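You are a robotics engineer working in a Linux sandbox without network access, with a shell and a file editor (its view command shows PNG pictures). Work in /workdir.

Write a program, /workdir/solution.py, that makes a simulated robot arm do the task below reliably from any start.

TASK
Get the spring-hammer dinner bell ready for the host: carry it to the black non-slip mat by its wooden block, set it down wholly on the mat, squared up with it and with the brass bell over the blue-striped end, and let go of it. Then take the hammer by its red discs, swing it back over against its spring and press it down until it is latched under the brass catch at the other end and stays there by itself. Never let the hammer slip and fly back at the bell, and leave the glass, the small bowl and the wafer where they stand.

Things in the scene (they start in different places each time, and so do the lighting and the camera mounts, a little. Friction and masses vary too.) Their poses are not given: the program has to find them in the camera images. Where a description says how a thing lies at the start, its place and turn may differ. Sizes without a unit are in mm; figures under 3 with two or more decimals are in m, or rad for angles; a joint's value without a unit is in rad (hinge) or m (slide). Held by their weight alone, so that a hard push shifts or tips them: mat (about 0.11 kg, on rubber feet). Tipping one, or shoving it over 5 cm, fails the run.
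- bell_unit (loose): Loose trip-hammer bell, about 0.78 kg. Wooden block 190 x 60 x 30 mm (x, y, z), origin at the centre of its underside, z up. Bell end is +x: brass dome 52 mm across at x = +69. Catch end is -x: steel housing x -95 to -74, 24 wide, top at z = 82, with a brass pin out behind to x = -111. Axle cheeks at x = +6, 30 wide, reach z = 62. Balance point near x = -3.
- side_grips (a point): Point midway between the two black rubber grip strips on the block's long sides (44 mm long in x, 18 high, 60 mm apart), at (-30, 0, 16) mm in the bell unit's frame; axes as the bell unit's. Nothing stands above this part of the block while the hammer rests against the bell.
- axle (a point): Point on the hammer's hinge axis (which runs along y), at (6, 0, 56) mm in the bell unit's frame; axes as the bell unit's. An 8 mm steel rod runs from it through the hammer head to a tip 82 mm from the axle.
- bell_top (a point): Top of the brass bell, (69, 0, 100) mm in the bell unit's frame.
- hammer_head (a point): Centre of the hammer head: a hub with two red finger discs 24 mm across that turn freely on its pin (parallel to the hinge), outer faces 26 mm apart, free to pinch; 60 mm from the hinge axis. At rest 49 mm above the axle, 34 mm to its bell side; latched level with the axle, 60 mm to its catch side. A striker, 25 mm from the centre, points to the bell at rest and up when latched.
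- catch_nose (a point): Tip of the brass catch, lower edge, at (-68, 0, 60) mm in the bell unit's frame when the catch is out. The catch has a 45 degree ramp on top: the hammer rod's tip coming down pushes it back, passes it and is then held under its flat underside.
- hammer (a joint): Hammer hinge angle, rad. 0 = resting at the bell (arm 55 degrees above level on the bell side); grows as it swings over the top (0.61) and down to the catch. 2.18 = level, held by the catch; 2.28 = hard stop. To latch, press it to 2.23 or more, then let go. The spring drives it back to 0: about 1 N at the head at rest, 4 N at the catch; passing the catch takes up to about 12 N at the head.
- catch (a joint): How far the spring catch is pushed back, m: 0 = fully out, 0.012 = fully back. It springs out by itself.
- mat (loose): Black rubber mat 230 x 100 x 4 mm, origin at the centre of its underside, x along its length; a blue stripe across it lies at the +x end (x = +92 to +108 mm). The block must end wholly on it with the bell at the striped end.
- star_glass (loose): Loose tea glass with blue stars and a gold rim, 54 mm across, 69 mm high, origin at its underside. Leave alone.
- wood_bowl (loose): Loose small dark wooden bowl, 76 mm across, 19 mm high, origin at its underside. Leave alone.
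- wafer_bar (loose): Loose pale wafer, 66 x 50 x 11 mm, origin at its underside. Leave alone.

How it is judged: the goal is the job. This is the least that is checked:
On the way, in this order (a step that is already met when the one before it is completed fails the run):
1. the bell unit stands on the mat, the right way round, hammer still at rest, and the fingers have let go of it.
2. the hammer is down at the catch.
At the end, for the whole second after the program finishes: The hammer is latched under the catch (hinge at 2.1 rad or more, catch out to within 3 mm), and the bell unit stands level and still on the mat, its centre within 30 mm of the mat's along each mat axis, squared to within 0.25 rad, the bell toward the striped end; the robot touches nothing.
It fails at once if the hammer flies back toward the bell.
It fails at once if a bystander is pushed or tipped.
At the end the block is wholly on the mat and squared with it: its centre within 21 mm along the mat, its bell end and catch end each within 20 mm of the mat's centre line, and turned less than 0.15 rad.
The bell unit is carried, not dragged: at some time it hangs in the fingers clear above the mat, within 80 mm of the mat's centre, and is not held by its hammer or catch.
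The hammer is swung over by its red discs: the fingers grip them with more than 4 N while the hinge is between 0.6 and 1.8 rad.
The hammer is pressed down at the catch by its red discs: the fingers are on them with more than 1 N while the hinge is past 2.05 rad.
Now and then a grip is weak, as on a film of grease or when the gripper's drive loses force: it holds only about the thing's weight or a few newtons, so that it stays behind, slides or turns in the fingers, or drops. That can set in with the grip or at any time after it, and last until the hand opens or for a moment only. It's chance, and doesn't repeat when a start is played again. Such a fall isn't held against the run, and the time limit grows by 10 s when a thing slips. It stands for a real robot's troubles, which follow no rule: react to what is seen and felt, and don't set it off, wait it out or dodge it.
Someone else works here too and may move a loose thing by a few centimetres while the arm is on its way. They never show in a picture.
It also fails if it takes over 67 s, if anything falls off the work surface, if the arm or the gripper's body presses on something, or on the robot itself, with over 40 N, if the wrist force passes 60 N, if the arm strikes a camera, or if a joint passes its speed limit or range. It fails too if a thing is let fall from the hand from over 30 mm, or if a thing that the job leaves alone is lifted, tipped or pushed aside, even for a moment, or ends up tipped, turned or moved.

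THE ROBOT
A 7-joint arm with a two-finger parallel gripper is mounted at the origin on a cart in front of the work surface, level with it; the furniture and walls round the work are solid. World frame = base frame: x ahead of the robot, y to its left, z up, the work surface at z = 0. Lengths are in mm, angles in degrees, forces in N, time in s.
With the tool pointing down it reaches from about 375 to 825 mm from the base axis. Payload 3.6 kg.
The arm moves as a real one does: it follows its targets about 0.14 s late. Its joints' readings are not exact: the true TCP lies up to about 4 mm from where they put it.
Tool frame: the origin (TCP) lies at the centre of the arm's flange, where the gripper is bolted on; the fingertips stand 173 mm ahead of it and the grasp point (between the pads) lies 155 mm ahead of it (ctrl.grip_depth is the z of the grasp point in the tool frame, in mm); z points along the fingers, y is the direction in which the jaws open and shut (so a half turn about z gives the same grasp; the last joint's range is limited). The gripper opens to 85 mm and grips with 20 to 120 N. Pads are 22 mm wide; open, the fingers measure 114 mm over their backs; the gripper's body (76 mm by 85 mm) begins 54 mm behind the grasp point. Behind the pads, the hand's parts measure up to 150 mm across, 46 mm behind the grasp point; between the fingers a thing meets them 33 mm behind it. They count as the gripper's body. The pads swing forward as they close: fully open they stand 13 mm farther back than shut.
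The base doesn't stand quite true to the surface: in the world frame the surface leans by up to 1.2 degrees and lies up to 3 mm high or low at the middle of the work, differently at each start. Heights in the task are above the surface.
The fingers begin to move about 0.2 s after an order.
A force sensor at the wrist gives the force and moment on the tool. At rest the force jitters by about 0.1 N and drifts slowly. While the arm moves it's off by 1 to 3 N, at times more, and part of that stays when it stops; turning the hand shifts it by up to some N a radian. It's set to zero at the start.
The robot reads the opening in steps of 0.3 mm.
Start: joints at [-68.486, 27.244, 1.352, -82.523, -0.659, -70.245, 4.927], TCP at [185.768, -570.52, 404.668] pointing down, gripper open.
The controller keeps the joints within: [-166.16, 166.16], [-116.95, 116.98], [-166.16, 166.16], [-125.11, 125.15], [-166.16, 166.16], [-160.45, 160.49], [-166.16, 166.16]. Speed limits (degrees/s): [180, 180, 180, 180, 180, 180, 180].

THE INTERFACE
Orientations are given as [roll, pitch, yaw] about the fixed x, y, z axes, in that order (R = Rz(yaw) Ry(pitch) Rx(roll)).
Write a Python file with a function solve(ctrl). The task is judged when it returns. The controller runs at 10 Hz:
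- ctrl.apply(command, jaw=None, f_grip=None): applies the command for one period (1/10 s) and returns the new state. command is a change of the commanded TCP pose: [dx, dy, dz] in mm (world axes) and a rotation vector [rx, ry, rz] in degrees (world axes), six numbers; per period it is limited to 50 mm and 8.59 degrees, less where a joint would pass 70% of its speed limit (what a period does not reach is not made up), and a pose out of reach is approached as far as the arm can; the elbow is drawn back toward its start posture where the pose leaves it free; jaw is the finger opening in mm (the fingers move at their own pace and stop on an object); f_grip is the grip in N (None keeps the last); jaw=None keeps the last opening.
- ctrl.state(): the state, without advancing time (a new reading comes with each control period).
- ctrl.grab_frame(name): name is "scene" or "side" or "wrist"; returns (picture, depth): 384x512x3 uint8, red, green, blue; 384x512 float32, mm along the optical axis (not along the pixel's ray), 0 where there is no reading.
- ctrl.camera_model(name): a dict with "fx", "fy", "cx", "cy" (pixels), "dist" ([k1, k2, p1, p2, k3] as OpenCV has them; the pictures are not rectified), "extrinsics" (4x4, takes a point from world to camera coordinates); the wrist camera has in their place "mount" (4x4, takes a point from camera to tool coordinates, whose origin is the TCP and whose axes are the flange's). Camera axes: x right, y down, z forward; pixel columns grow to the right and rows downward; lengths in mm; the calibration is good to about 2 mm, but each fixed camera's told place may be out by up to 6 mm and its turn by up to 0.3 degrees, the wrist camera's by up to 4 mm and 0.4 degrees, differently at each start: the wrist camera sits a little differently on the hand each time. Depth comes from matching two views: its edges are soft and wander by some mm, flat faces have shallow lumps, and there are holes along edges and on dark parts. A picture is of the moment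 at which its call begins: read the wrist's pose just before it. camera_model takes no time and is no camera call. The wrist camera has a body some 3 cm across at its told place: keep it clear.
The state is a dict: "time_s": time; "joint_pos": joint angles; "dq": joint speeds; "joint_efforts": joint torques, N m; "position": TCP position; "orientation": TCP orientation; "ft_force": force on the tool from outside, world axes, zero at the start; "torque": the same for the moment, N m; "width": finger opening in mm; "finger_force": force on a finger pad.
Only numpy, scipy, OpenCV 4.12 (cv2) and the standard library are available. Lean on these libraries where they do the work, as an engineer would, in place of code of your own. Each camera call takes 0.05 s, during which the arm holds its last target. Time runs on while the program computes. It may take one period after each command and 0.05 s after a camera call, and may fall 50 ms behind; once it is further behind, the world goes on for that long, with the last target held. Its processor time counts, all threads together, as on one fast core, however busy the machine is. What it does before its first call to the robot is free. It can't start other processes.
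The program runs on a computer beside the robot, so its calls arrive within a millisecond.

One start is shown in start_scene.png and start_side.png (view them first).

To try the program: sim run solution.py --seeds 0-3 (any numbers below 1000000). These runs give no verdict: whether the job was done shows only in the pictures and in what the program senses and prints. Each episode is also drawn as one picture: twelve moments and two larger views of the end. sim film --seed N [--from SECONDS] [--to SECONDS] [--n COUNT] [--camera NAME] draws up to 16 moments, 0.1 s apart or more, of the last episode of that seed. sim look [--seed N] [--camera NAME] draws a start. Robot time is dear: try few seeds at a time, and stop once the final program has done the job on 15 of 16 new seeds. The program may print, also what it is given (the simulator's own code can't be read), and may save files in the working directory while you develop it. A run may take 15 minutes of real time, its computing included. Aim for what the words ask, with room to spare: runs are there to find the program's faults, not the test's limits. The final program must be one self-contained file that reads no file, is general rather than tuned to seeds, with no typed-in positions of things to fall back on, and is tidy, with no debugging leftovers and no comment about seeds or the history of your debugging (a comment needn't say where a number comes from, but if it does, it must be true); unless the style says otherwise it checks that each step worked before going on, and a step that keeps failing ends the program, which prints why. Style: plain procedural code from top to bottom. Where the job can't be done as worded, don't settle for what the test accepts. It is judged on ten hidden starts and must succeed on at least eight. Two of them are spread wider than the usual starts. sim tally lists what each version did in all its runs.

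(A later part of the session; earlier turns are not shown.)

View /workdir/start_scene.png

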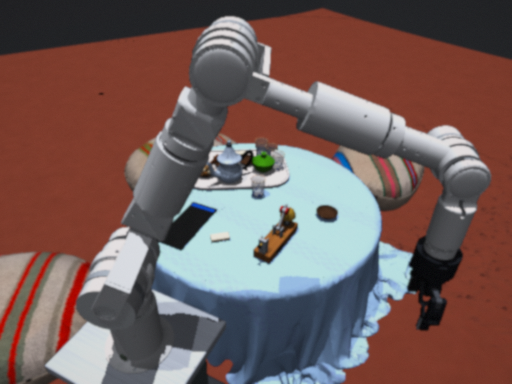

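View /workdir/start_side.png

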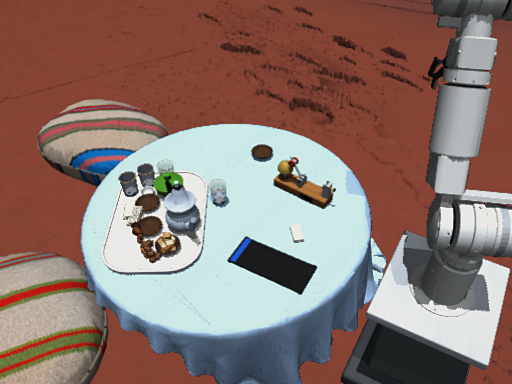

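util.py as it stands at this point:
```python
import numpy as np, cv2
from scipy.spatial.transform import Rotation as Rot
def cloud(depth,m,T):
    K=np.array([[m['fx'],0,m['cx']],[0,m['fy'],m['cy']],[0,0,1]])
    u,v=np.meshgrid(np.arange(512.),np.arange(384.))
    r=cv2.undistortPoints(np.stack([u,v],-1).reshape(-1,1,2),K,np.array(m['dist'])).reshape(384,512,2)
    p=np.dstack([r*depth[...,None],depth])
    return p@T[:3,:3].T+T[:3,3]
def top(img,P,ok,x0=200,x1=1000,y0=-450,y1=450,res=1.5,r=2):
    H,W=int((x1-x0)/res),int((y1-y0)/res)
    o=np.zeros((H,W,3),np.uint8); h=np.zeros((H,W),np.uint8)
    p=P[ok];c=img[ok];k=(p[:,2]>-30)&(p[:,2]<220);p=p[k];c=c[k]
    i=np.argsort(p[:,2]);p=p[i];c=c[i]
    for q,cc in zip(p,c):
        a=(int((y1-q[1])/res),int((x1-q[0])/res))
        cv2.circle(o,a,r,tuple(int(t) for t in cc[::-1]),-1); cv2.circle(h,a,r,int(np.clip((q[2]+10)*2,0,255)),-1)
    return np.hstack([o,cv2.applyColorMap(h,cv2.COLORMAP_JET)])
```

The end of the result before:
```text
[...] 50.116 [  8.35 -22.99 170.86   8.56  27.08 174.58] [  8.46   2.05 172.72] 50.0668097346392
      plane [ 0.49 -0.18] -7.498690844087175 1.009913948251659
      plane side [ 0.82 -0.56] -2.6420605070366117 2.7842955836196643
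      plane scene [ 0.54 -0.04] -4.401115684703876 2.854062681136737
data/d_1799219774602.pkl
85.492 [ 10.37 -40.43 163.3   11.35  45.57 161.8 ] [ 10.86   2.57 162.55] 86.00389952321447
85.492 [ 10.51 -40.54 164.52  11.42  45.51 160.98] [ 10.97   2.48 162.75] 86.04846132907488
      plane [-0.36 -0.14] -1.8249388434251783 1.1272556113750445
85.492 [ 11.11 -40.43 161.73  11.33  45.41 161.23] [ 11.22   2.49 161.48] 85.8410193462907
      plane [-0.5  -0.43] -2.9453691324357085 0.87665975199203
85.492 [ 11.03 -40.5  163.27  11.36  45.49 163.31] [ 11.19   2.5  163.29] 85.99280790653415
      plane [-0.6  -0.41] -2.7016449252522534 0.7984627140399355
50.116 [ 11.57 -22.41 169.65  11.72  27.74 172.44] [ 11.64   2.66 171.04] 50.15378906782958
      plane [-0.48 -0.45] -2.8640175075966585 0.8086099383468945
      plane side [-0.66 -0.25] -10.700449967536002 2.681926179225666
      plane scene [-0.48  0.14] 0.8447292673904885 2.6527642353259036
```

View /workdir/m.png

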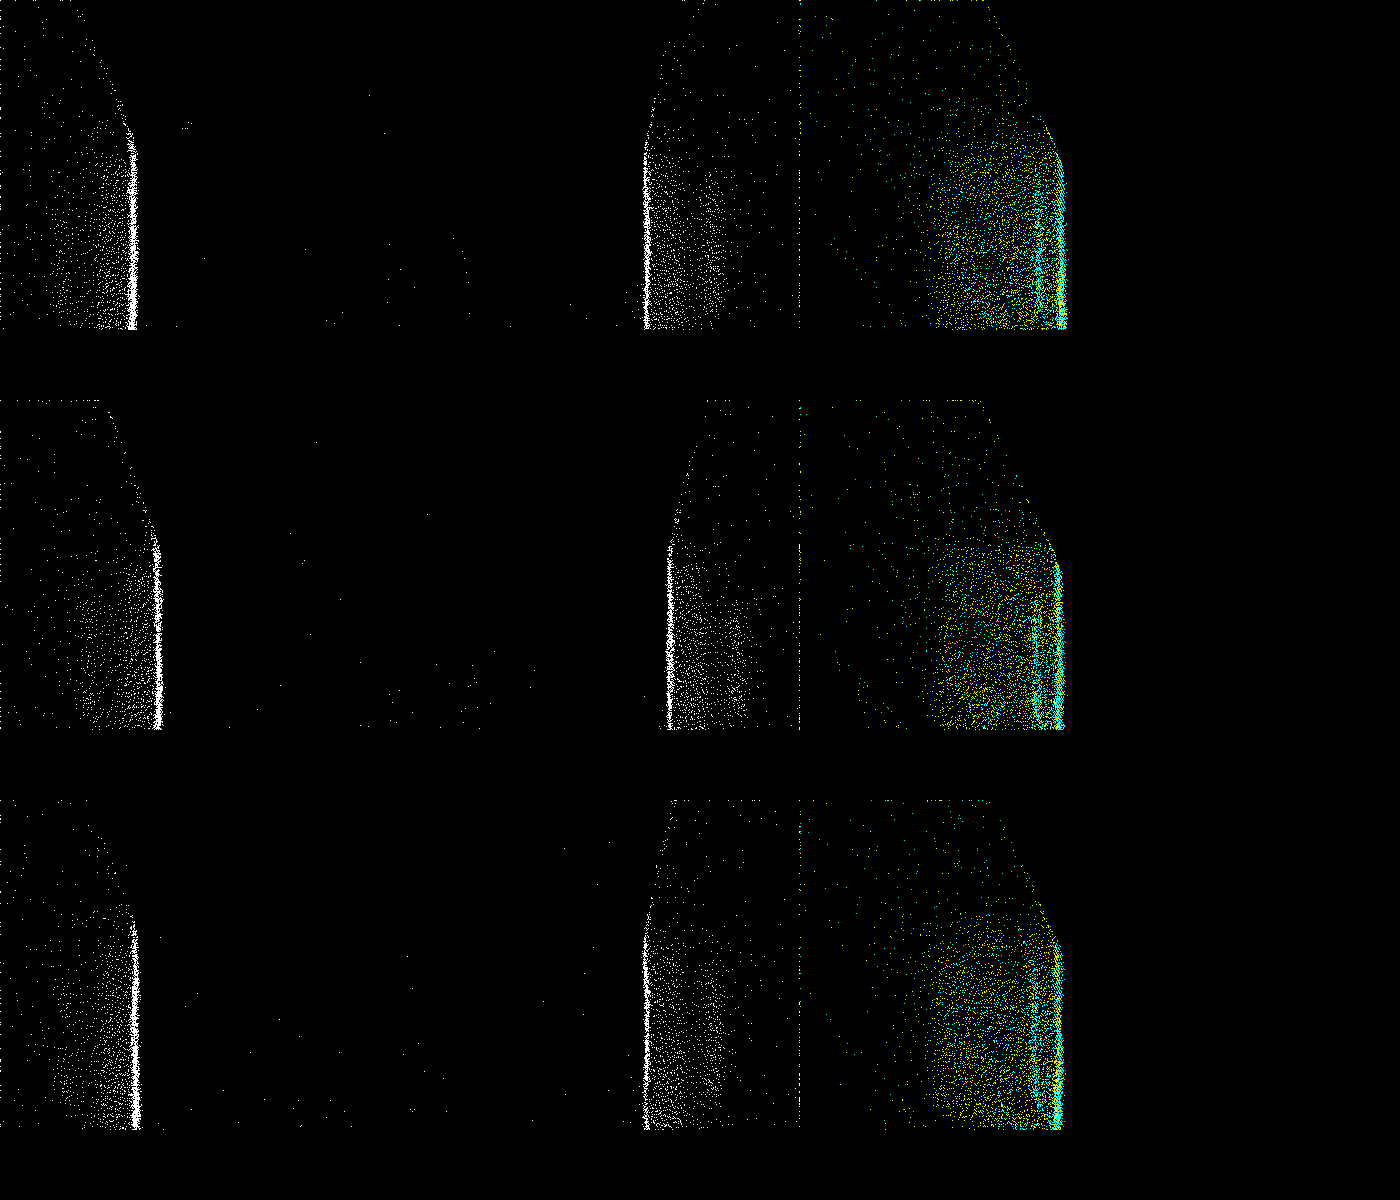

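```bash
cd /workdir; cat > t4.py <<'E'
from util import *
import pickle,glob
rows=[]
for f in sorted(glob.glob('data/d_*')):
    d=pickle.load(open(f,'rb'))
    o=np.zeros((500,1500,3),np.uint8)
    im,dp=d['w'][1][1];P=cloud(dp,d['wrist_m'],d['wrist_m']['mount']);p=P[(dp>0)&(dp<175)]
    for q in p:
        o[int(np.clip((170-q[2])*5,0,499)),int(np.clip(400+q[1]*5,0,799))]=255
        o[int(np.clip((170-q[2])*5,0,499)),int(np.clip(1000+q[0]*5,800,1499))]=(255,255,0) if abs(q[1])>25 else (0,0,255)
    rows.append(o)
cv2.imwrite('m.png',np.vstack(rows[:3]))
E
python3 t4.py
```

View /workdir/m.png

View /workdir/pics/film_5_9.png

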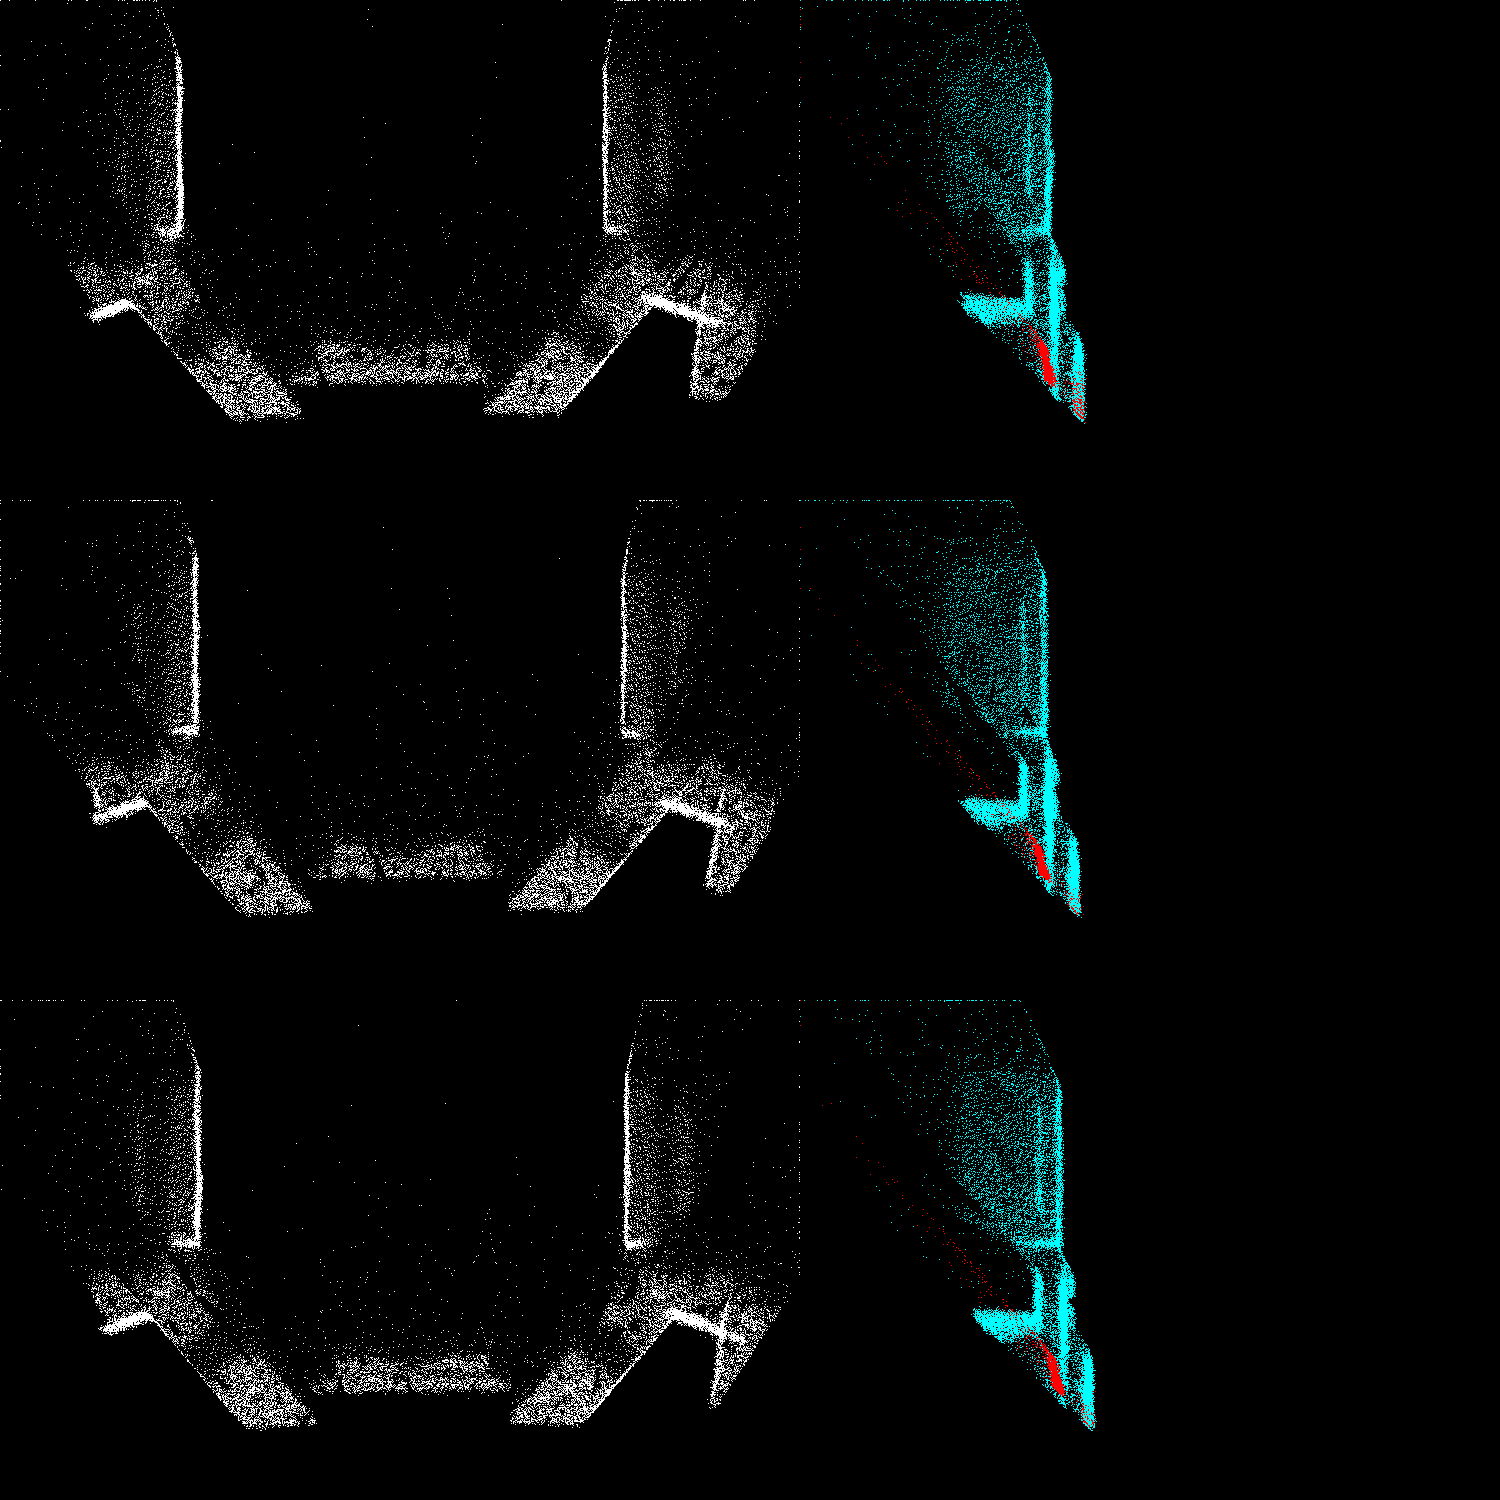

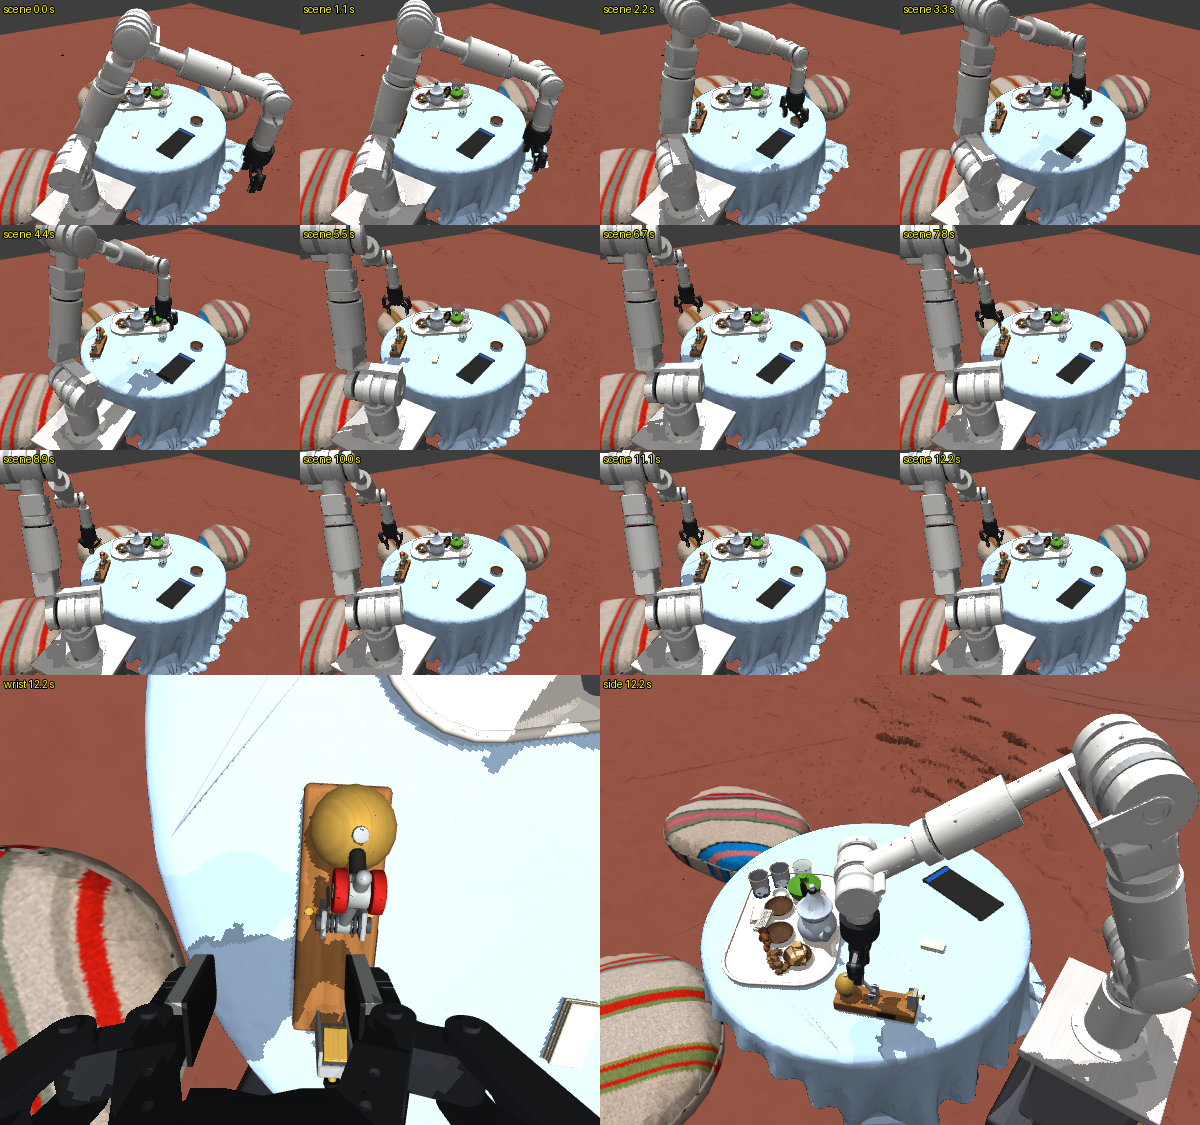

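```bash
cd /workdir; cat > solution.py <<'E'
"""Carry the spring-hammer bell to its mat, then cock the hammer under the catch.

Lengths are in mm, forces in N, angles in rad. Poses are 4x4 matrices in the world frame.
"""
import cv2
import numpy as np
from scipy.optimize import least_squares
from scipy.spatial.transform import Rotation

# The robot.
PERIOD = 0.1
START_TCP = np.array([185.768, -570.52, 404.668])
GRIP_DEPTH = 154.7
PAD_HALF_WIDTH = 11.0
PAD_REAR = 122.5                 # tool z of the pads' rear edge, fingers fully open
OPEN = 85.0

# The things, in their own frames.
MAT_SIZE = np.array([230.0, 100.0])
MAT_TOP = 5.0
STRIPE_X = 100.0
BLOCK_SIZE = np.array([190.0, 60.0])
BLOCK_TOP = 30.0
AXLE = np.array([6.0, 0.0, 56.0])
HAMMER_ARM = 60.0
HAMMER_REST = np.radians(55.0)
DISC_RADIUS = 12.0
DISC_SPAN = 26.0
LATCHED = 2.18

# How they are handled.
BLOCK_GRIP = np.array([-28.0, 0.0, 25.0])   # high on the strips: hand and camera clear the mechanism
BLOCK_FORCE = 100.0
DISC_FORCE = 60.0
DISC_JAW = 52.0
DISC_AHEAD = 5.0                 # discs lie this far ahead of the grasp point: tips clear the block
DISC_LEAN = np.radians(10.0)     # the wrist stays in reach when the catch end is near the base
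CARRY_HEIGHT = 42.0
MAX_TRIES = 5

rig = {}                         # commanded pose, camera models, table plane


# ---------------------------------------------------------------- geometry

def pose(rotation, position):
    result = np.eye(4)
    result[:3, :3], result[:3, 3] = rotation, position
    return result


def shifted(frame, offset):
    """The frame moved along the world axes."""
    return pose(frame[:3, :3], frame[:3, 3] + offset)


def raised(frame, height):
    return shifted(frame, [0.0, 0.0, height])


def to_world(frame, points):
    return points @ frame[:3, :3].T + frame[:3, 3]


def to_local(frame, points):
    return (points - frame[:3, 3]) @ frame[:3, :3]


def planar(x, y, yaw, z=0.0):
    return pose(Rotation.from_euler("z", yaw).as_matrix(), [x, y, z])


def heading(frame):
    return np.arctan2(frame[1, 0], frame[0, 0])


def turn_between(a, b):
    """Rotation vector, in world axes, that takes pose a to pose b."""
    return Rotation.from_matrix(b[:3, :3] @ a[:3, :3].T).as_rotvec()


def differs(a, b, distance, angle):
    return (np.linalg.norm(a[:3, 3] - b[:3, 3]) > distance
            or np.linalg.norm(turn_between(a, b)) > angle)


def head_at(hinge):
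    """Centre of the hammer head in the bell unit's frame."""
    angle = HAMMER_REST + hinge
    return AXLE + HAMMER_ARM * np.array([np.cos(angle), 0.0, np.sin(angle)])


def hand_at(frame, point, lean=0.0, depth=GRIP_DEPTH):
    """Tool pose, fingers down and jaws across the frame's x axis, reaching a point of the frame."""
    rotation = frame[:3, :3] @ Rotation.from_euler("xy", [np.pi, lean]).as_matrix()
    return pose(rotation, to_world(frame, np.asarray(point)) - depth * rotation[:, 2])


def fit_plane(points):
    """A frame whose xy plane fits the points, outliers ignored."""
    points = points[::max(1, len(points) // 3000)]
    centre = np.median(points, axis=0)
    local = points - centre
    terms = np.c_[local[:, :2], np.ones(len(local))]
    keep = np.ones(len(local), bool)
    for _ in range(5):
        a, b, c = np.linalg.lstsq(terms[keep], local[keep, 2], rcond=None)[0]
        error = np.abs(terms @ [a, b, c] - local[:, 2])
        keep = error < 3.5 * np.median(error) + 0.1
    tilt = Rotation.from_rotvec([np.arctan(b), -np.arctan(a), 0.0]).as_matrix()
    return pose(tilt, centre + [0.0, 0.0, c])


def fit_rectangle(outline, size, guess):
    """Fit a rectangle to points of its outline. Returns x, y, yaw and the share that fits."""
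    outline = outline[::max(1, len(outline) // 400)]

    def distance(p):
        cos, sin = np.cos(p[2]), np.sin(p[2])
        local = (outline[:, :2] - p[:2]) @ np.array([[cos, -sin], [sin, cos]])
        return (np.abs(local) - size / 2).max(axis=1) - p[3]

    def residuals(p):
        return np.r_[distance(p), 0.1 * (p[:2] - guess[:2]), 2.0 * p[3]]

    p = np.r_[guess, 0.0]
    for scale in (4.0, 1.0):
        p = least_squares(residuals, p, loss="cauchy", f_scale=scale,
                          x_scale=[1, 1, 0.01, 1], xtol=1e-4, ftol=1e-4, max_nfev=25).x
    return p[0], p[1], p[2], np.mean(np.abs(distance(p)) < 3.5)


# ---------------------------------------------------------------- seeing

def tool_pose(state):
    rotation = Rotation.from_euler("xyz", state["orientation"], degrees=True).as_matrix()
    return pose(rotation, state["position"])


def load_camera(ctrl, name):
    model = ctrl.camera_model(name)
    matrix = np.array([[model["fx"], 0, model["cx"]], [0, model["fy"], model["cy"]], [0, 0, 1]])
    pixels = np.dstack(np.meshgrid(np.arange(512.0), np.arange(384.0))).reshape(-1, 1, 2)
    rays = cv2.undistortPoints(pixels, matrix, np.asarray(model["dist"])).reshape(384, 512, 2)
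    place = model["mount"] if name == "wrist" else np.linalg.inv(model["extrinsics"])
    rig[name] = {"rays": np.dstack([rays, np.ones((384, 512))]).astype(np.float32),
                 "place": np.array(place)}


def look(ctrl, name):
    """Take a picture: colour planes, and per pixel the world ray and point."""
    camera = rig[name]["place"]
    tool = tool_pose(ctrl.state())
    if name == "wrist":
        camera = tool @ camera
    picture, depth = ctrl.grab_frame(name)
    red, green, blue = cv2.split(cv2.GaussianBlur(picture.astype(np.float32), (3, 3), 0.7))
    rays = cv2.transform(rig[name]["rays"], camera[:3, :3])
    eye = camera[:3, 3].astype(np.float32)
    return {"red": red, "green": green, "blue": blue, "tool": tool, "eye": eye, "rays": rays,
            "points": rays * depth[..., None] + eye, "valid": depth > 0}


def heights(view, plane):
    """Each pixel's height above the plane; far below it where there is no depth."""
    normal = plane[:3, 2].astype(np.float32)
    return np.where(view["valid"], view["points"] @ normal - float(plane[:3, 3] @ normal), -999.0)


def on_plane(view, mask, plane):
    """Where the masked pixels' rays meet the plane, in the plane's frame."""
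    eye = to_local(plane, view["eye"])
    rays = view["rays"][mask] @ plane[:3, :3]
    return eye - rays * (eye[2] / rays[:, 2:])


def grow(mask, pixels):
    return cv2.dilate(mask.astype(np.uint8), np.ones((2 * pixels + 1,) * 2, np.uint8)) > 0


def calibrate_wrist(ctrl):
    """Correct the wrist camera's told place from where it sees the open finger pads."""
    half = ctrl.state()["width"] / 2
    view = look(ctrl, "wrist")
    points = to_local(view["tool"], view["points"][view["valid"]])
    points = points[(np.abs(points[:, 0]) < 20) & (np.abs(points[:, 2] - 135) < 18)]
    errors = []
    for side in (-1, 1):
        pad = points[np.abs(points[:, 1] - side * half) < 7]
        middle = pad[pad[:, 2] > 130]
        if len(middle) < 100:
            return False
        inner = np.median(middle[middle[:, 0] < np.percentile(middle[:, 0], 40), 1])
        front = np.percentile(middle[:, 0], 90)
        face = pad[(np.abs(pad[:, 1] - inner) < 0.8) & (np.abs(pad[:, 0] - front + 4) < 3)]
        if len(face) < 20:
            return False
        errors.append([front - PAD_HALF_WIDTH, inner - side * half,
                       np.percentile(face[:, 2], 6) - PAD_REAR])
    rig["wrist"]["place"][:3, 3] -= np.clip(np.mean(errors, axis=0), -4.0, 4.0)
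    return True


def find_table(view):
    """The plane of the light tablecloth."""
    points = view["points"]
    cloth = view["valid"] & (np.abs(points[..., 2]) < 25) & (view["blue"] > 0.95 * view["red"])
    cloth &= view["green"] > 0.7 * np.median(view["green"][cloth])
    return fit_plane(points[cloth])


def find_mat(view, table, expected=None):
    """Pose of the mat's top, or None. Parts of it may be hidden if its rough pose is known."""
    height = heights(view, table)
    hidden = grow(height > 18, 2)
    level = grow(np.abs(height) < 14, 3) & ~hidden & ~grow(view["valid"] & (height < -25), 1)
    if level.sum() < 2000:
        return None
    darkest, cloth_grey = np.percentile(view["green"][level][::3], [1, 70])
    blueness = view["blue"] - view["red"]
    stripe = (blueness > 0.45 * view["blue"]) & (blueness > 45)
    rubber = level & (stripe | (view["green"] < darkest + 0.33 * (cloth_grey - darkest)))
    cloth = level & ~rubber

    # Slide a rectangle over a top view, at every turn: it should cover rubber and no cloth.
    top = raised(table, MAT_TOP)
    cell, cells = 5.0, 200
    index = (on_plane(view, level, top)[:, :2] / cell + cells / 2).astype(int)
    inside = ((index >= 0) & (index < cells)).all(axis=1)
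    index = index[inside] @ [1, cells]
    votes = np.bincount(index, np.where(rubber[level], 1.0, -1.0)[inside], cells * cells)
    votes /= np.maximum(np.bincount(index, minlength=cells * cells), 1)
    votes = votes.reshape(cells, cells).astype(np.float32)
    if expected is None:
        turns = np.radians(np.arange(-90, 90, 5))
    else:
        turns = heading(expected) + np.radians(np.arange(-30, 31, 5))
    best, guess = 0.0, None
    for yaw in turns:
        warp = cv2.getRotationMatrix2D((cells / 2, cells / 2), np.degrees(yaw), 1.0)
        score = cv2.blur(cv2.warpAffine(votes, warp, (cells, cells)), (45, 19))
        _, peak, _, place = cv2.minMaxLoc(score)
        if peak > best:
            centre = cv2.invertAffineTransform(warp) @ [*place, 1.0]
            best, guess = peak, np.r_[(centre + 0.5 - cells / 2) * cell, yaw]
    if best < (0.6 if expected is None else 0.1):
        return None

    outline = on_plane(view, rubber & grow(cloth, 1), top)
    outline = outline[(np.abs(to_local(planar(*guess), outline)[:, :2]) < MAT_SIZE / 2 + 25).all(axis=1)]
    if len(outline) < 40:
        return None
    x, y, yaw, share = fit_rectangle(outline, MAT_SIZE, guess)
    if share < 0.5:
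        return None
    mat = top @ planar(x, y, yaw)
    if expected is None:
        local = on_plane(view, level, mat)
        ends = [blueness[level][(np.abs(local[:, 0] - end) < 6) & (np.abs(local[:, 1]) < 40)]
                for end in (STRIPE_X, -STRIPE_X)]
        front, back = [end.mean() if len(end) else 0.0 for end in ends]
        if abs(front - back) < 15:
            return None
        if back > front:
            mat = mat @ planar(0, 0, np.pi)
    return mat


def disc_mask(view):
    excess = view["red"] - view["green"]
    return view["valid"] & (excess > 30) & (view["green"] - view["blue"] < 0.25 * excess)


def wood_mask(view):
    return (view["red"] - view["blue"] > 12 + 0.08 * view["red"]) & (view["red"] - view["green"] > 8)


def spot_unit(view, table, hinge=0.0):
    """Rough pose of the bell unit: the wooden block swung about the red discs. None if unseen."""
    head = head_at(hinge)
    height = heights(view, table)
    discs = disc_mask(view) & (height > 0.55 * head[2]) & (height < head[2] + 45)
    count, labels, stats, _ = cv2.connectedComponentsWithStats(grow(discs, 5).astype(np.uint8))
    if count < 2:
        return None
    discs &= labels == 1 + np.argmax(stats[1:, cv2.CC_STAT_AREA])
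    if discs.sum() < 6:
        return None
    x, y, _ = np.median(on_plane(view, discs, raised(table, head[2] + 6)), axis=0)
    wood = wood_mask(view) & (height > 14) & (height < 50)
    points = on_plane(view, wood, raised(table, BLOCK_TOP))
    points = points[np.hypot(points[:, 0] - x, points[:, 1] - y) < 170]
    if len(points) < 60:
        return None
    points = points[::max(1, len(points) // 600)]
    frames = [planar(x, y, yaw) @ planar(-head[0], 0, 0) for yaw in np.radians(np.arange(0, 360, 3))]
    cover = [np.clip((BLOCK_SIZE / 2 + 10 - np.abs(to_local(frame, points)[:, :2])).min(axis=1), 0, 20).sum()
             for frame in frames]
    return table @ frames[np.argmax(cover)]


def find_unit(view, table, hinge=0.0):
    """Exact pose of the bell unit from the outline of its block in a wrist picture, or None."""
    rough = spot_unit(view, table, hinge)
    if rough is None:
        return None
    local = to_local(rough, view["points"])
    warm = wood_mask(view)
    near = view["valid"] & (np.abs(local[..., 0]) < 125) & (np.abs(local[..., 1]) < 55)
    face = near & ~grow(~warm, 2) & (local[..., 2] > 18) & (local[..., 2] < 50)
    if face.sum() < 300:
        return None
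    top = fit_plane(view["points"][face])
    if np.linalg.norm(np.cross(top[:3, 2], table[:3, 2])) < 0.04:
        top = pose(table[:3, :3], top[:3, 3])
    height = heights(view, top)
    wood = warm & grow(near & (np.abs(height) < 4), 2)
    edge = wood & grow(~warm, 1) & grow(view["valid"] & (height < -12), 4) & ~grow(height > 8, 3)
    if edge.sum() < 100:
        return None
    guess = np.r_[to_local(top, to_world(rough, np.array([0, 0, BLOCK_TOP])))[:2], heading(rough)]
    x, y, yaw, share = fit_rectangle(on_plane(view, edge, top), BLOCK_SIZE, guess)
    return top @ planar(x, y, yaw, -BLOCK_TOP) if share > 0.6 else None


def find_discs(view, frame, expected):
    """Centre of the red discs near an expected point of a frame whose y is their axis, or None."""
    points = to_local(frame, view["points"][~grow(~disc_mask(view), 1)])
    points = points[np.linalg.norm(points - expected, axis=1) < 45]
    if len(points) < 60:
        return None
    points = points[::max(1, len(points) // 300)]
    rim = points[:, [0, 2]]
    start = np.median(rim, axis=0) - [0.0, 0.7 * DISC_RADIUS]
    x, z = least_squares(lambda c: np.linalg.norm(rim - c, axis=1) - DISC_RADIUS, start,
                         loss="cauchy", f_scale=0.7, xtol=1e-3, max_nfev=15).x
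    return np.array([x, np.percentile(points[:, 1], [3, 97]).mean(), z])


def block_in_hand(view, held):
    """How far the block has sunk and tilted from where it was gripped, or None if it is gone."""
    unit = view["tool"] @ held
    points = to_local(unit, view["points"][view["valid"] & wood_mask(view)][::3])
    points = points[(np.abs(points - [-35, 0, 20]) < [45, 28, 28]).all(axis=1)]
    if len(points) < 200:
        return None
    top = fit_plane(points)
    sunk = -to_local(top, np.array([BLOCK_GRIP[0], 0, BLOCK_TOP]))[2]
    return -sunk, np.arccos(top[2, 2])


# ---------------------------------------------------------------- moving

def command(ctrl, target, jaw=None, force=None):
    """One control period toward a tool pose."""
    change = np.r_[target[:3, 3] - rig["target"][:3, 3], np.degrees(turn_between(rig["target"], target))]
    rig["target"] = target
    return ctrl.apply(change, jaw=jaw, f_grip=force)


def wait(ctrl, periods, jaw=None, force=None):
    """Hold still; returns the mean wrist force of the last three periods."""
    forces = [command(ctrl, rig["target"], jaw, force)["ft_force"] for _ in range(periods)]
    return np.mean(forces[-3:], axis=0)


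def settle(ctrl, tolerance):
    """Wait until the arm has stayed near its target for two periods."""
    calm = 0
    for _ in range(15):
        state = command(ctrl, rig["target"])
        calm = calm + 1 if np.linalg.norm(state["position"] - rig["target"][:3, 3]) < tolerance else 0
        if calm == 2:
            return True
    return False


def ease(periods):
    t = np.arange(1, periods + 1) / periods
    return t - np.sin(2 * np.pi * t) / (2 * np.pi) * 0.5 + (3 * t**2 - 2 * t**3 - t) * 0.5


def path(goal, speed):
    """Eased poses along a line from the present target, kept from cutting close to the base."""
    start = rig["target"]
    shift, turn = goal[:3, 3] - start[:3, 3], turn_between(start, goal)
    distance = np.linalg.norm(shift)
    duration = max(distance / speed, np.linalg.norm(turn) / 0.7, np.sqrt(distance / 110.0), 0.2)
    radius = min(np.hypot(*start[:2, 3]), np.hypot(*goal[:2, 3]))
    poses = []
    for share in ease(int(np.ceil(duration / PERIOD))):
        position = start[:3, 3] + share * shift
        position[:2] *= max(1.0, radius / np.hypot(*position[:2]))
        poses.append(pose(Rotation.from_rotvec(share * turn).as_matrix() @ start[:3, :3], position))
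    return poses


def move(ctrl, goal, speed=250.0, jaw=None):
    for target in path(goal, speed):
        command(ctrl, target, jaw)


def reach(ctrl, goal):
    """Move slowly into a grip; stops and returns False if the hand runs into something."""
    zero = ctrl.state()["ft_force"]
    for target in path(goal, 50.0):
        if np.linalg.norm(command(ctrl, target)["ft_force"] - zero) > 6.0:
            return False
    settle(ctrl, 0.7)
    return np.linalg.norm(ctrl.state()["ft_force"] - zero) < 6.0


def grip(ctrl, width, force):
    """Close the fingers; True if they stop on something of the given width."""
    last = np.inf
    for period in range(20):
        state = command(ctrl, rig["target"], 0.0, force)
        if period > 3 and abs(state["width"] - last) < 0.4:
            break
        last = state["width"]
    return abs(state["width"] - width) < 4.0


def release(ctrl, jaw):
    for _ in range(15):
        if command(ctrl, rig["target"], jaw)["width"] > jaw - 3.0:
            break


def rise(ctrl, height):
    """Go straight up until the grasp point is at the given height."""
    move(ctrl, raised(rig["target"], max(0.0, height + GRIP_DEPTH - rig["target"][2, 3])), 150.0)


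# ---------------------------------------------------------------- the job

def survey_mat(ctrl, mat):
    """Measure table and mat from above, and learn how the side camera's answer differs."""
    for _ in range(3):
        move(ctrl, hand_at(mat, [10, 0, 250]), 280.0)
        settle(ctrl, 4.0)
        view, side = look(ctrl, "wrist"), look(ctrl, "side")
        table = find_table(view)
        seen, side_seen = find_mat(view, table), find_mat(side, rig["side_table"], mat)
        if seen is not None and side_seen is not None:
            rig["table"] = table
            rig["side_to_wrist"] = seen @ np.linalg.inv(side_seen)
            return seen
        mat = mat if side_seen is None else side_seen
    return None


def follow_mat(ctrl, mat):
    """The mat's pose, updated from the side camera if someone has moved it."""
    seen = find_mat(look(ctrl, "side"), rig["side_table"], mat)
    if seen is None:
        return mat
    seen = rig["side_to_wrist"] @ seen
    return seen if differs(seen, mat, 4.0, 0.03) else mat


def survey_unit(ctrl, unit, mat):
    """Measure the bell unit from straight above, and the mat too if it lies in the picture."""
    for _ in range(4):
        yaw = heading(unit)
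        move(ctrl, hand_at(planar(*unit[:2, 3], yaw), [15, 0, 205]), 280.0, OPEN)
        settle(ctrl, 4.0)
        view = look(ctrl, "wrist")
        seen = find_unit(view, rig["table"])
        if seen is None:
            seen = spot_unit(view, rig["table"])
            if seen is None:
                seen = spot_unit(look(ctrl, "side"), rig["side_table"])
            unit = unit if seen is None else seen
        elif differs(seen, unit, 40.0, 0.35):
            unit = seen
        else:
            mat = follow_mat(ctrl, mat)
            if np.linalg.norm(seen[:2, 3] - mat[:2, 3]) < 60:
                mat_seen = find_mat(view, rig["table"], mat)
                mat = mat if mat_seen is None else mat_seen
            return seen, mat
    return None, mat


def well_placed(unit, mat):
    """Level, square and well inside the mat."""
    relative = np.linalg.inv(mat) @ unit
    ends = to_world(relative, np.array([[95.0, 0, 0], [-95.0, 0, 0]]))
    return (abs(relative[0, 3]) < 13 and np.abs(ends[:, 1]).max() < 13
            and abs(heading(relative)) < 0.08 and relative[2, 2] > np.cos(0.05))


def line_up(ctrl, unit, point, lean, jaw):
    """Bring the hand to a point above the unit, looking again until the unit stays put."""
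    for _ in range(4):
        move(ctrl, hand_at(unit, point, lean), 150.0, jaw)
        settle(ctrl, 1.5)
        seen = find_unit(look(ctrl, "wrist"), rig["table"])
        if seen is None:
            return None
        if not differs(seen, unit, 6.0, 0.06):
            return seen
        unit = seen
    return None


def set_down(ctrl, goal):
    """Lower the unit to about the goal, and on until the surface takes its weight."""
    zero = wait(ctrl, 2)[2]
    above = raised(goal, 7.0)
    fast = path(above, 50.0) if rig["target"][2, 3] > above[2, 3] else []
    for target in fast + [raised(above, -0.8 * i) for i in range(1, 24)]:
        state = command(ctrl, target)
        if state["ft_force"][2] - zero > 5.0:
            command(ctrl, raised(target, state["position"][2] - target[2, 3]))
            return True
    return False


def carry_unit(ctrl, unit, mat):
    """Pick the unit up by its block and set it on the mat. Returns what went wrong, or None."""
    unit = line_up(ctrl, unit, BLOCK_GRIP + [0, 0, 70], 0.0, OPEN)
    if unit is None:
        return "lost sight of the bell unit"
    pick = hand_at(unit, BLOCK_GRIP)
    if not reach(ctrl, pick):
        return "the hand met something on the way to the block"
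    empty = wait(ctrl, 1)[2]
    if not grip(ctrl, BLOCK_SIZE[1], BLOCK_FORCE):
        return "the fingers did not close on the block"
    held = np.linalg.inv(pick) @ unit
    mat = follow_mat(ctrl, mat)
    move(ctrl, raised(pick, CARRY_HEIGHT), 60.0)
    print("weight", empty - wait(ctrl, 3)[2], block_in_hand(look(ctrl, "wrist"), held))
    for _ in range(3):
        place = hand_at(mat, BLOCK_GRIP)
        move(ctrl, raised(place, CARRY_HEIGHT - MAT_TOP), 150.0)
        settle(ctrl, 2.0)
        before, mat = mat, follow_mat(ctrl, mat)
        if mat is before:
            break
    print("weight", empty - wait(ctrl, 1)[2], block_in_hand(look(ctrl, "wrist"), held))
    print("down", set_down(ctrl, place), rig["target"][2, 3] - place[2, 3])
    return None


def cock_hammer(ctrl, unit):
    head = head_at(0.0)
    unit = line_up(ctrl, unit, head + [0, 0, 55], DISC_LEAN, DISC_JAW)
    view = look(ctrl, "wrist")
    discs = find_discs(view, unit, head)
    print("discs", discs - head)
    depth = GRIP_DEPTH + DISC_AHEAD
    print(reach(ctrl, hand_at(unit, head, DISC_LEAN, depth)))
    print("discs", find_discs(look(ctrl, "wrist"), unit, head) - head)
    zero = wait(ctrl, 3)
    print(grip(ctrl, DISC_SPAN, DISC_FORCE))
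    angles = np.r_[1.9 * ease(40), np.arange(1.9, 2.30, 0.015)]
    for i, hinge in enumerate(angles):
        state = command(ctrl, hand_at(unit, head_at(hinge), DISC_LEAN, depth))
        f = (state["ft_force"] - zero) @ unit[:3, :3]
        p = to_local(unit, to_world(tool_pose(state), np.array([0, 0, depth]))) - AXLE
        a = np.arctan2(p[2], p[0]) % (2 * np.pi)
        print("%.2f %.3f dr %.1f dy %.1f  Ft %.1f Fr %.1f Fy %.1f w %.1f ff %.0f" % (hinge, a - HAMMER_REST, np.hypot(p[0], p[2]) - 60, p[1], f[0] * np.sin(a) - f[2] * np.cos(a), f[0] * np.cos(a) + f[2] * np.sin(a), f[1], state["width"], state["finger_force"]))
        if i % 10 == 0:
            print("discs", find_discs(look(ctrl, "wrist"), unit, p + AXLE) - p - AXLE)
        if np.linalg.norm(f) > 22:
            break
    for hinge in np.r_[np.arange(hinge, 2.15, -0.012), [2.15] * 4]:
        state = command(ctrl, hand_at(unit, head_at(hinge), DISC_LEAN, depth))
        p = to_local(unit, to_world(tool_pose(state), np.array([0, 0, depth]))) - AXLE
        print("back %.2f %.3f" % (hinge, np.arctan2(p[2], p[0]) % (2 * np.pi) - HAMMER_REST), ((state["ft_force"] - zero) @ unit[:3, :3]).round(1))
    print("discs", find_discs(look(ctrl, "wrist"), unit, p + AXLE) - p - AXLE)
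    move(ctrl, hand_at(unit, head_at(2.2), DISC_LEAN, depth))
    release(ctrl, DISC_JAW)
    rise(ctrl, 170)
    wait(ctrl, 2)
    print("discs", find_discs(look(ctrl, "wrist"), unit, head_at(LATCHED)) - head_at(LATCHED))


def solve(ctrl):
    for name in ("side", "wrist"):
        load_camera(ctrl, name)
    rig["target"] = pose(tool_pose(ctrl.state())[:3, :3], START_TCP)
    print(calibrate_wrist(ctrl), rig["wrist"]["place"][:3, 3])
    view = look(ctrl, "side")
    rig["side_table"] = find_table(view)
    unit, mat = spot_unit(view, rig["side_table"]), find_mat(view, rig["side_table"])
    mat = survey_mat(ctrl, mat)
    unit, mat = survey_unit(ctrl, unit, mat)
    print(carry_unit(ctrl, unit, mat))
    release(ctrl, OPEN)
    rise(ctrl, 130)
    unit, mat = survey_unit(ctrl, mat, mat)
    print((np.linalg.inv(mat) @ unit).round(3), well_placed(unit, mat))
    cock_hammer(ctrl, unit)
E
cat > t5.py <<'E'
import pickle,glob,time,numpy as np
import solution as S
np.set_printoptions(precision=2,suppress=True,linewidth=200)
class C:
    def __init__(s,d): s.d=d; s.s=d['s']; s.w=d['wrist']
    def camera_model(s,n): return s.d[n+'_m']
    def state(s): return s.s
    def grab_frame(s,n): return s.w if n=='wrist' else s.d[n]
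def sh(T): return None if T is None else np.r_[T[:3,3],np.degrees(S.heading(T)),np.degrees(T[:2,2])]
def tm(f,*a):
    t=time.process_time();r=f(*a);return sh(r),round(time.process_time()-t,3)
import cv2;cv2.setNumThreads(1)
for f in sorted(glob.glob('data/[cd]_*')):
    d=pickle.load(open(f,'rb'));c=C(d);print(f)
    for n in('side','wrist'):S.load_camera(c,n)
    print(S.calibrate_wrist(c),S.rig['wrist']['place'][:3,3]-d['wrist_m']['mount'][:3,3])
    v=S.look(c,'side');t=S.find_table(v);print('side',sh(t),tm(S.spot_unit,v,t),tm(S.find_mat,v,t))
    for i,(s,w) in enumerate(d.get('w',[])):
        c.s=s;c.w=w;v=S.look(c,'wrist')
        if i==0: t=S.find_table(v);print('mat',sh(t),tm(S.find_mat,v,t))
        else:
            u=S.find_unit(v,t);print('unit',tm(S.spot_unit,v,t),tm(S.find_unit,v,t),S.find_discs(v,u,S.head_at(0))-S.head_at(0))
E
OMP_NUM_THREADS=1 python3 t5.py
```

```text
data/c_1799219624830.pkl
True [0.64 1.6  0.89]
side [537.87  88.41  -3.22  -0.     1.05   0.28] (array([492.86, 218.34,  -3.03, -24.01,   1.05,   0.28]), 0.014) (array([ 415.84, -115.6 ,    5.03,   20.35,    1.05,    0.28]), 0.024)
data/c_1799219626507.pkl
True [ 0.93 -2.39  1.72]
side [508.37  94.97  -7.42   0.     0.33  -0.7 ] (array([ 576.31, -233.69,  -11.82,  -12.  ,    0.33,   -0.7 ]), 0.01) (array([466.57, 130.65,  -1.74,  22.85,   0.33,  -0.7 ]), 0.02)
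data/d_1799219771115.pkl
True [ 1.03  1.51 -1.43]
side [545.91 106.3   -4.34   0.     0.96  -0.54] (array([481.08, 233.76,  -2.06, -27.  ,   0.96,  -0.54]), 0.008) (array([ 426.24, -131.25,    0.44,  -10.25,    0.96,   -0.54]), 0.02)
mat [448.92 -92.19   0.26   0.     0.49  -0.91] (array([ 426.07, -138.32,    4.72,  -10.51,    0.49,   -0.91]), 0.031)
unit (array([482.07, 227.36,   5.07, -24.  ,   0.49,  -0.91]), 0.009) (array([479.42, 222.63,   2.56, -29.14,   0.49,  -0.91]), 0.021) [-1.52  1.13 -0.6 ]
unit (array([480.68, 225.22,   5.05, -21.  ,   0.49,  -0.91]), 0.01) (array([479.55, 221.78,   2.4 , -29.09,   0.49,  -0.91]), 0.023) [-1.67  1.31 -0.59]
unit (array([481.63, 227.09,   5.07, -24.  ,   0.49,  -0.91]), 0.01) (array([479.48, 221.92,   2.42, -29.13,   0.49,  -0.91]), 0.021) [-1.85  1.19 -0.64]
unit (array([484.03, 226.29,   5.03, -24.  ,   0.49,  -0.91]), 0.011) (array([478.36, 222.83,   2.42, -29.06,   0.49,  -0.91]), 0.021) [-0.23  1.   -0.6 ]
data/d_1799219773587.pkl
True [ 1.9  -2.   -0.81]
side [522.87 108.1   -3.03   0.    -0.49   0.5 ] (array([ 496.31, -206.91,   -0.53,  -18.  ,   -0.49,    0.5 ]), 0.01) (array([419.94,  91.84,   1.23, -21.46,  -0.49,   0.5 ]), 0.021)
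mat [425.53 110.2   -8.58   0.    -0.25   0.68] (array([411.38,  88.2 ,  -3.38, -22.18,  -0.25,   0.68]), 0.031)
unit (array([ 486.06, -226.24,   -4.33,  -24.  ,   -0.25,    0.68]), 0.01) (array([ 488.94, -221.07,   -4.82,  -17.25,   -0.25,    0.68]), 0.023) [-2.04 -2.42 -0.1 ]
unit (array([ 485.93, -226.34,   -4.33,  -24.  ,   -0.25,    0.68]), 0.011) (array([ 489.33, -221.11,   -4.71,  -17.29,   -0.25,    0.68]), 0.023) [-2.1  -2.02 -0.07]
unit (array([ 486.18, -226.4 ,   -4.33,  -24.  ,   -0.25,    0.68]), 0.011) (array([ 487.86, -220.66,   -4.73,  -17.41,   -0.25,    0.68]), 0.023) [-0.48 -2.25 -0.11]
unit (array([ 487.9 , -224.08,   -4.35,  -27.  ,   -0.25,    0.68]), 0.011) (array([ 489.45, -220.61,   -4.65,  -17.24,   -0.25,    0.68]), 0.024) [-2.13 -2.07 -0.07]
data/d_1799219774602.pkl
True [-0.95 -2.57  1.19]
side [527.61  90.64 -11.68  -0.     0.96   0.25] (array([463.49, 277.98, -11.44,  21.  ,   0.96,   0.25]), 0.011) (array([ 495.23, -208.05,   -4.81,  -13.19,    0.96,    0.25]), 0.022)
mat [ 509.62 -117.16   -2.93   -0.      0.36    0.13] (array([ 494.68, -219.1 ,    2.39,  -13.88,    0.36,    0.13]), 0.035)
unit (array([462.1 , 270.21,  -3.51,  27.  ,   0.36,   0.13]), 0.011) (array([463.08, 264.48,  -4.35,  20.97,   0.36,   0.13]), 0.023) [-0.67  0.61 -1.05]
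unit (array([472.38, 250.09,  -3.53,  27.  ,   0.36,   0.13]), 0.012) (array([473.22, 244.94,  -4.03,  21.09,   0.36,   0.13]), 0.026) [-0.42  0.59 -0.88]
unit (array([472.37, 250.11,  -3.53,  27.  ,   0.36,   0.13]), 0.011) (array([472.35, 244.54,  -3.98,  20.97,   0.36,   0.13]), 0.021) [ 0.56  0.53 -0.85]
unit (array([472.47, 252.96,  -3.54,  24.  ,   0.36,   0.13]), 0.01) (array([472.78, 245.1 ,  -4.3 ,  21.21,   0.36,   0.13]), 0.025) [ 0.48  0.48 -0.93]
```

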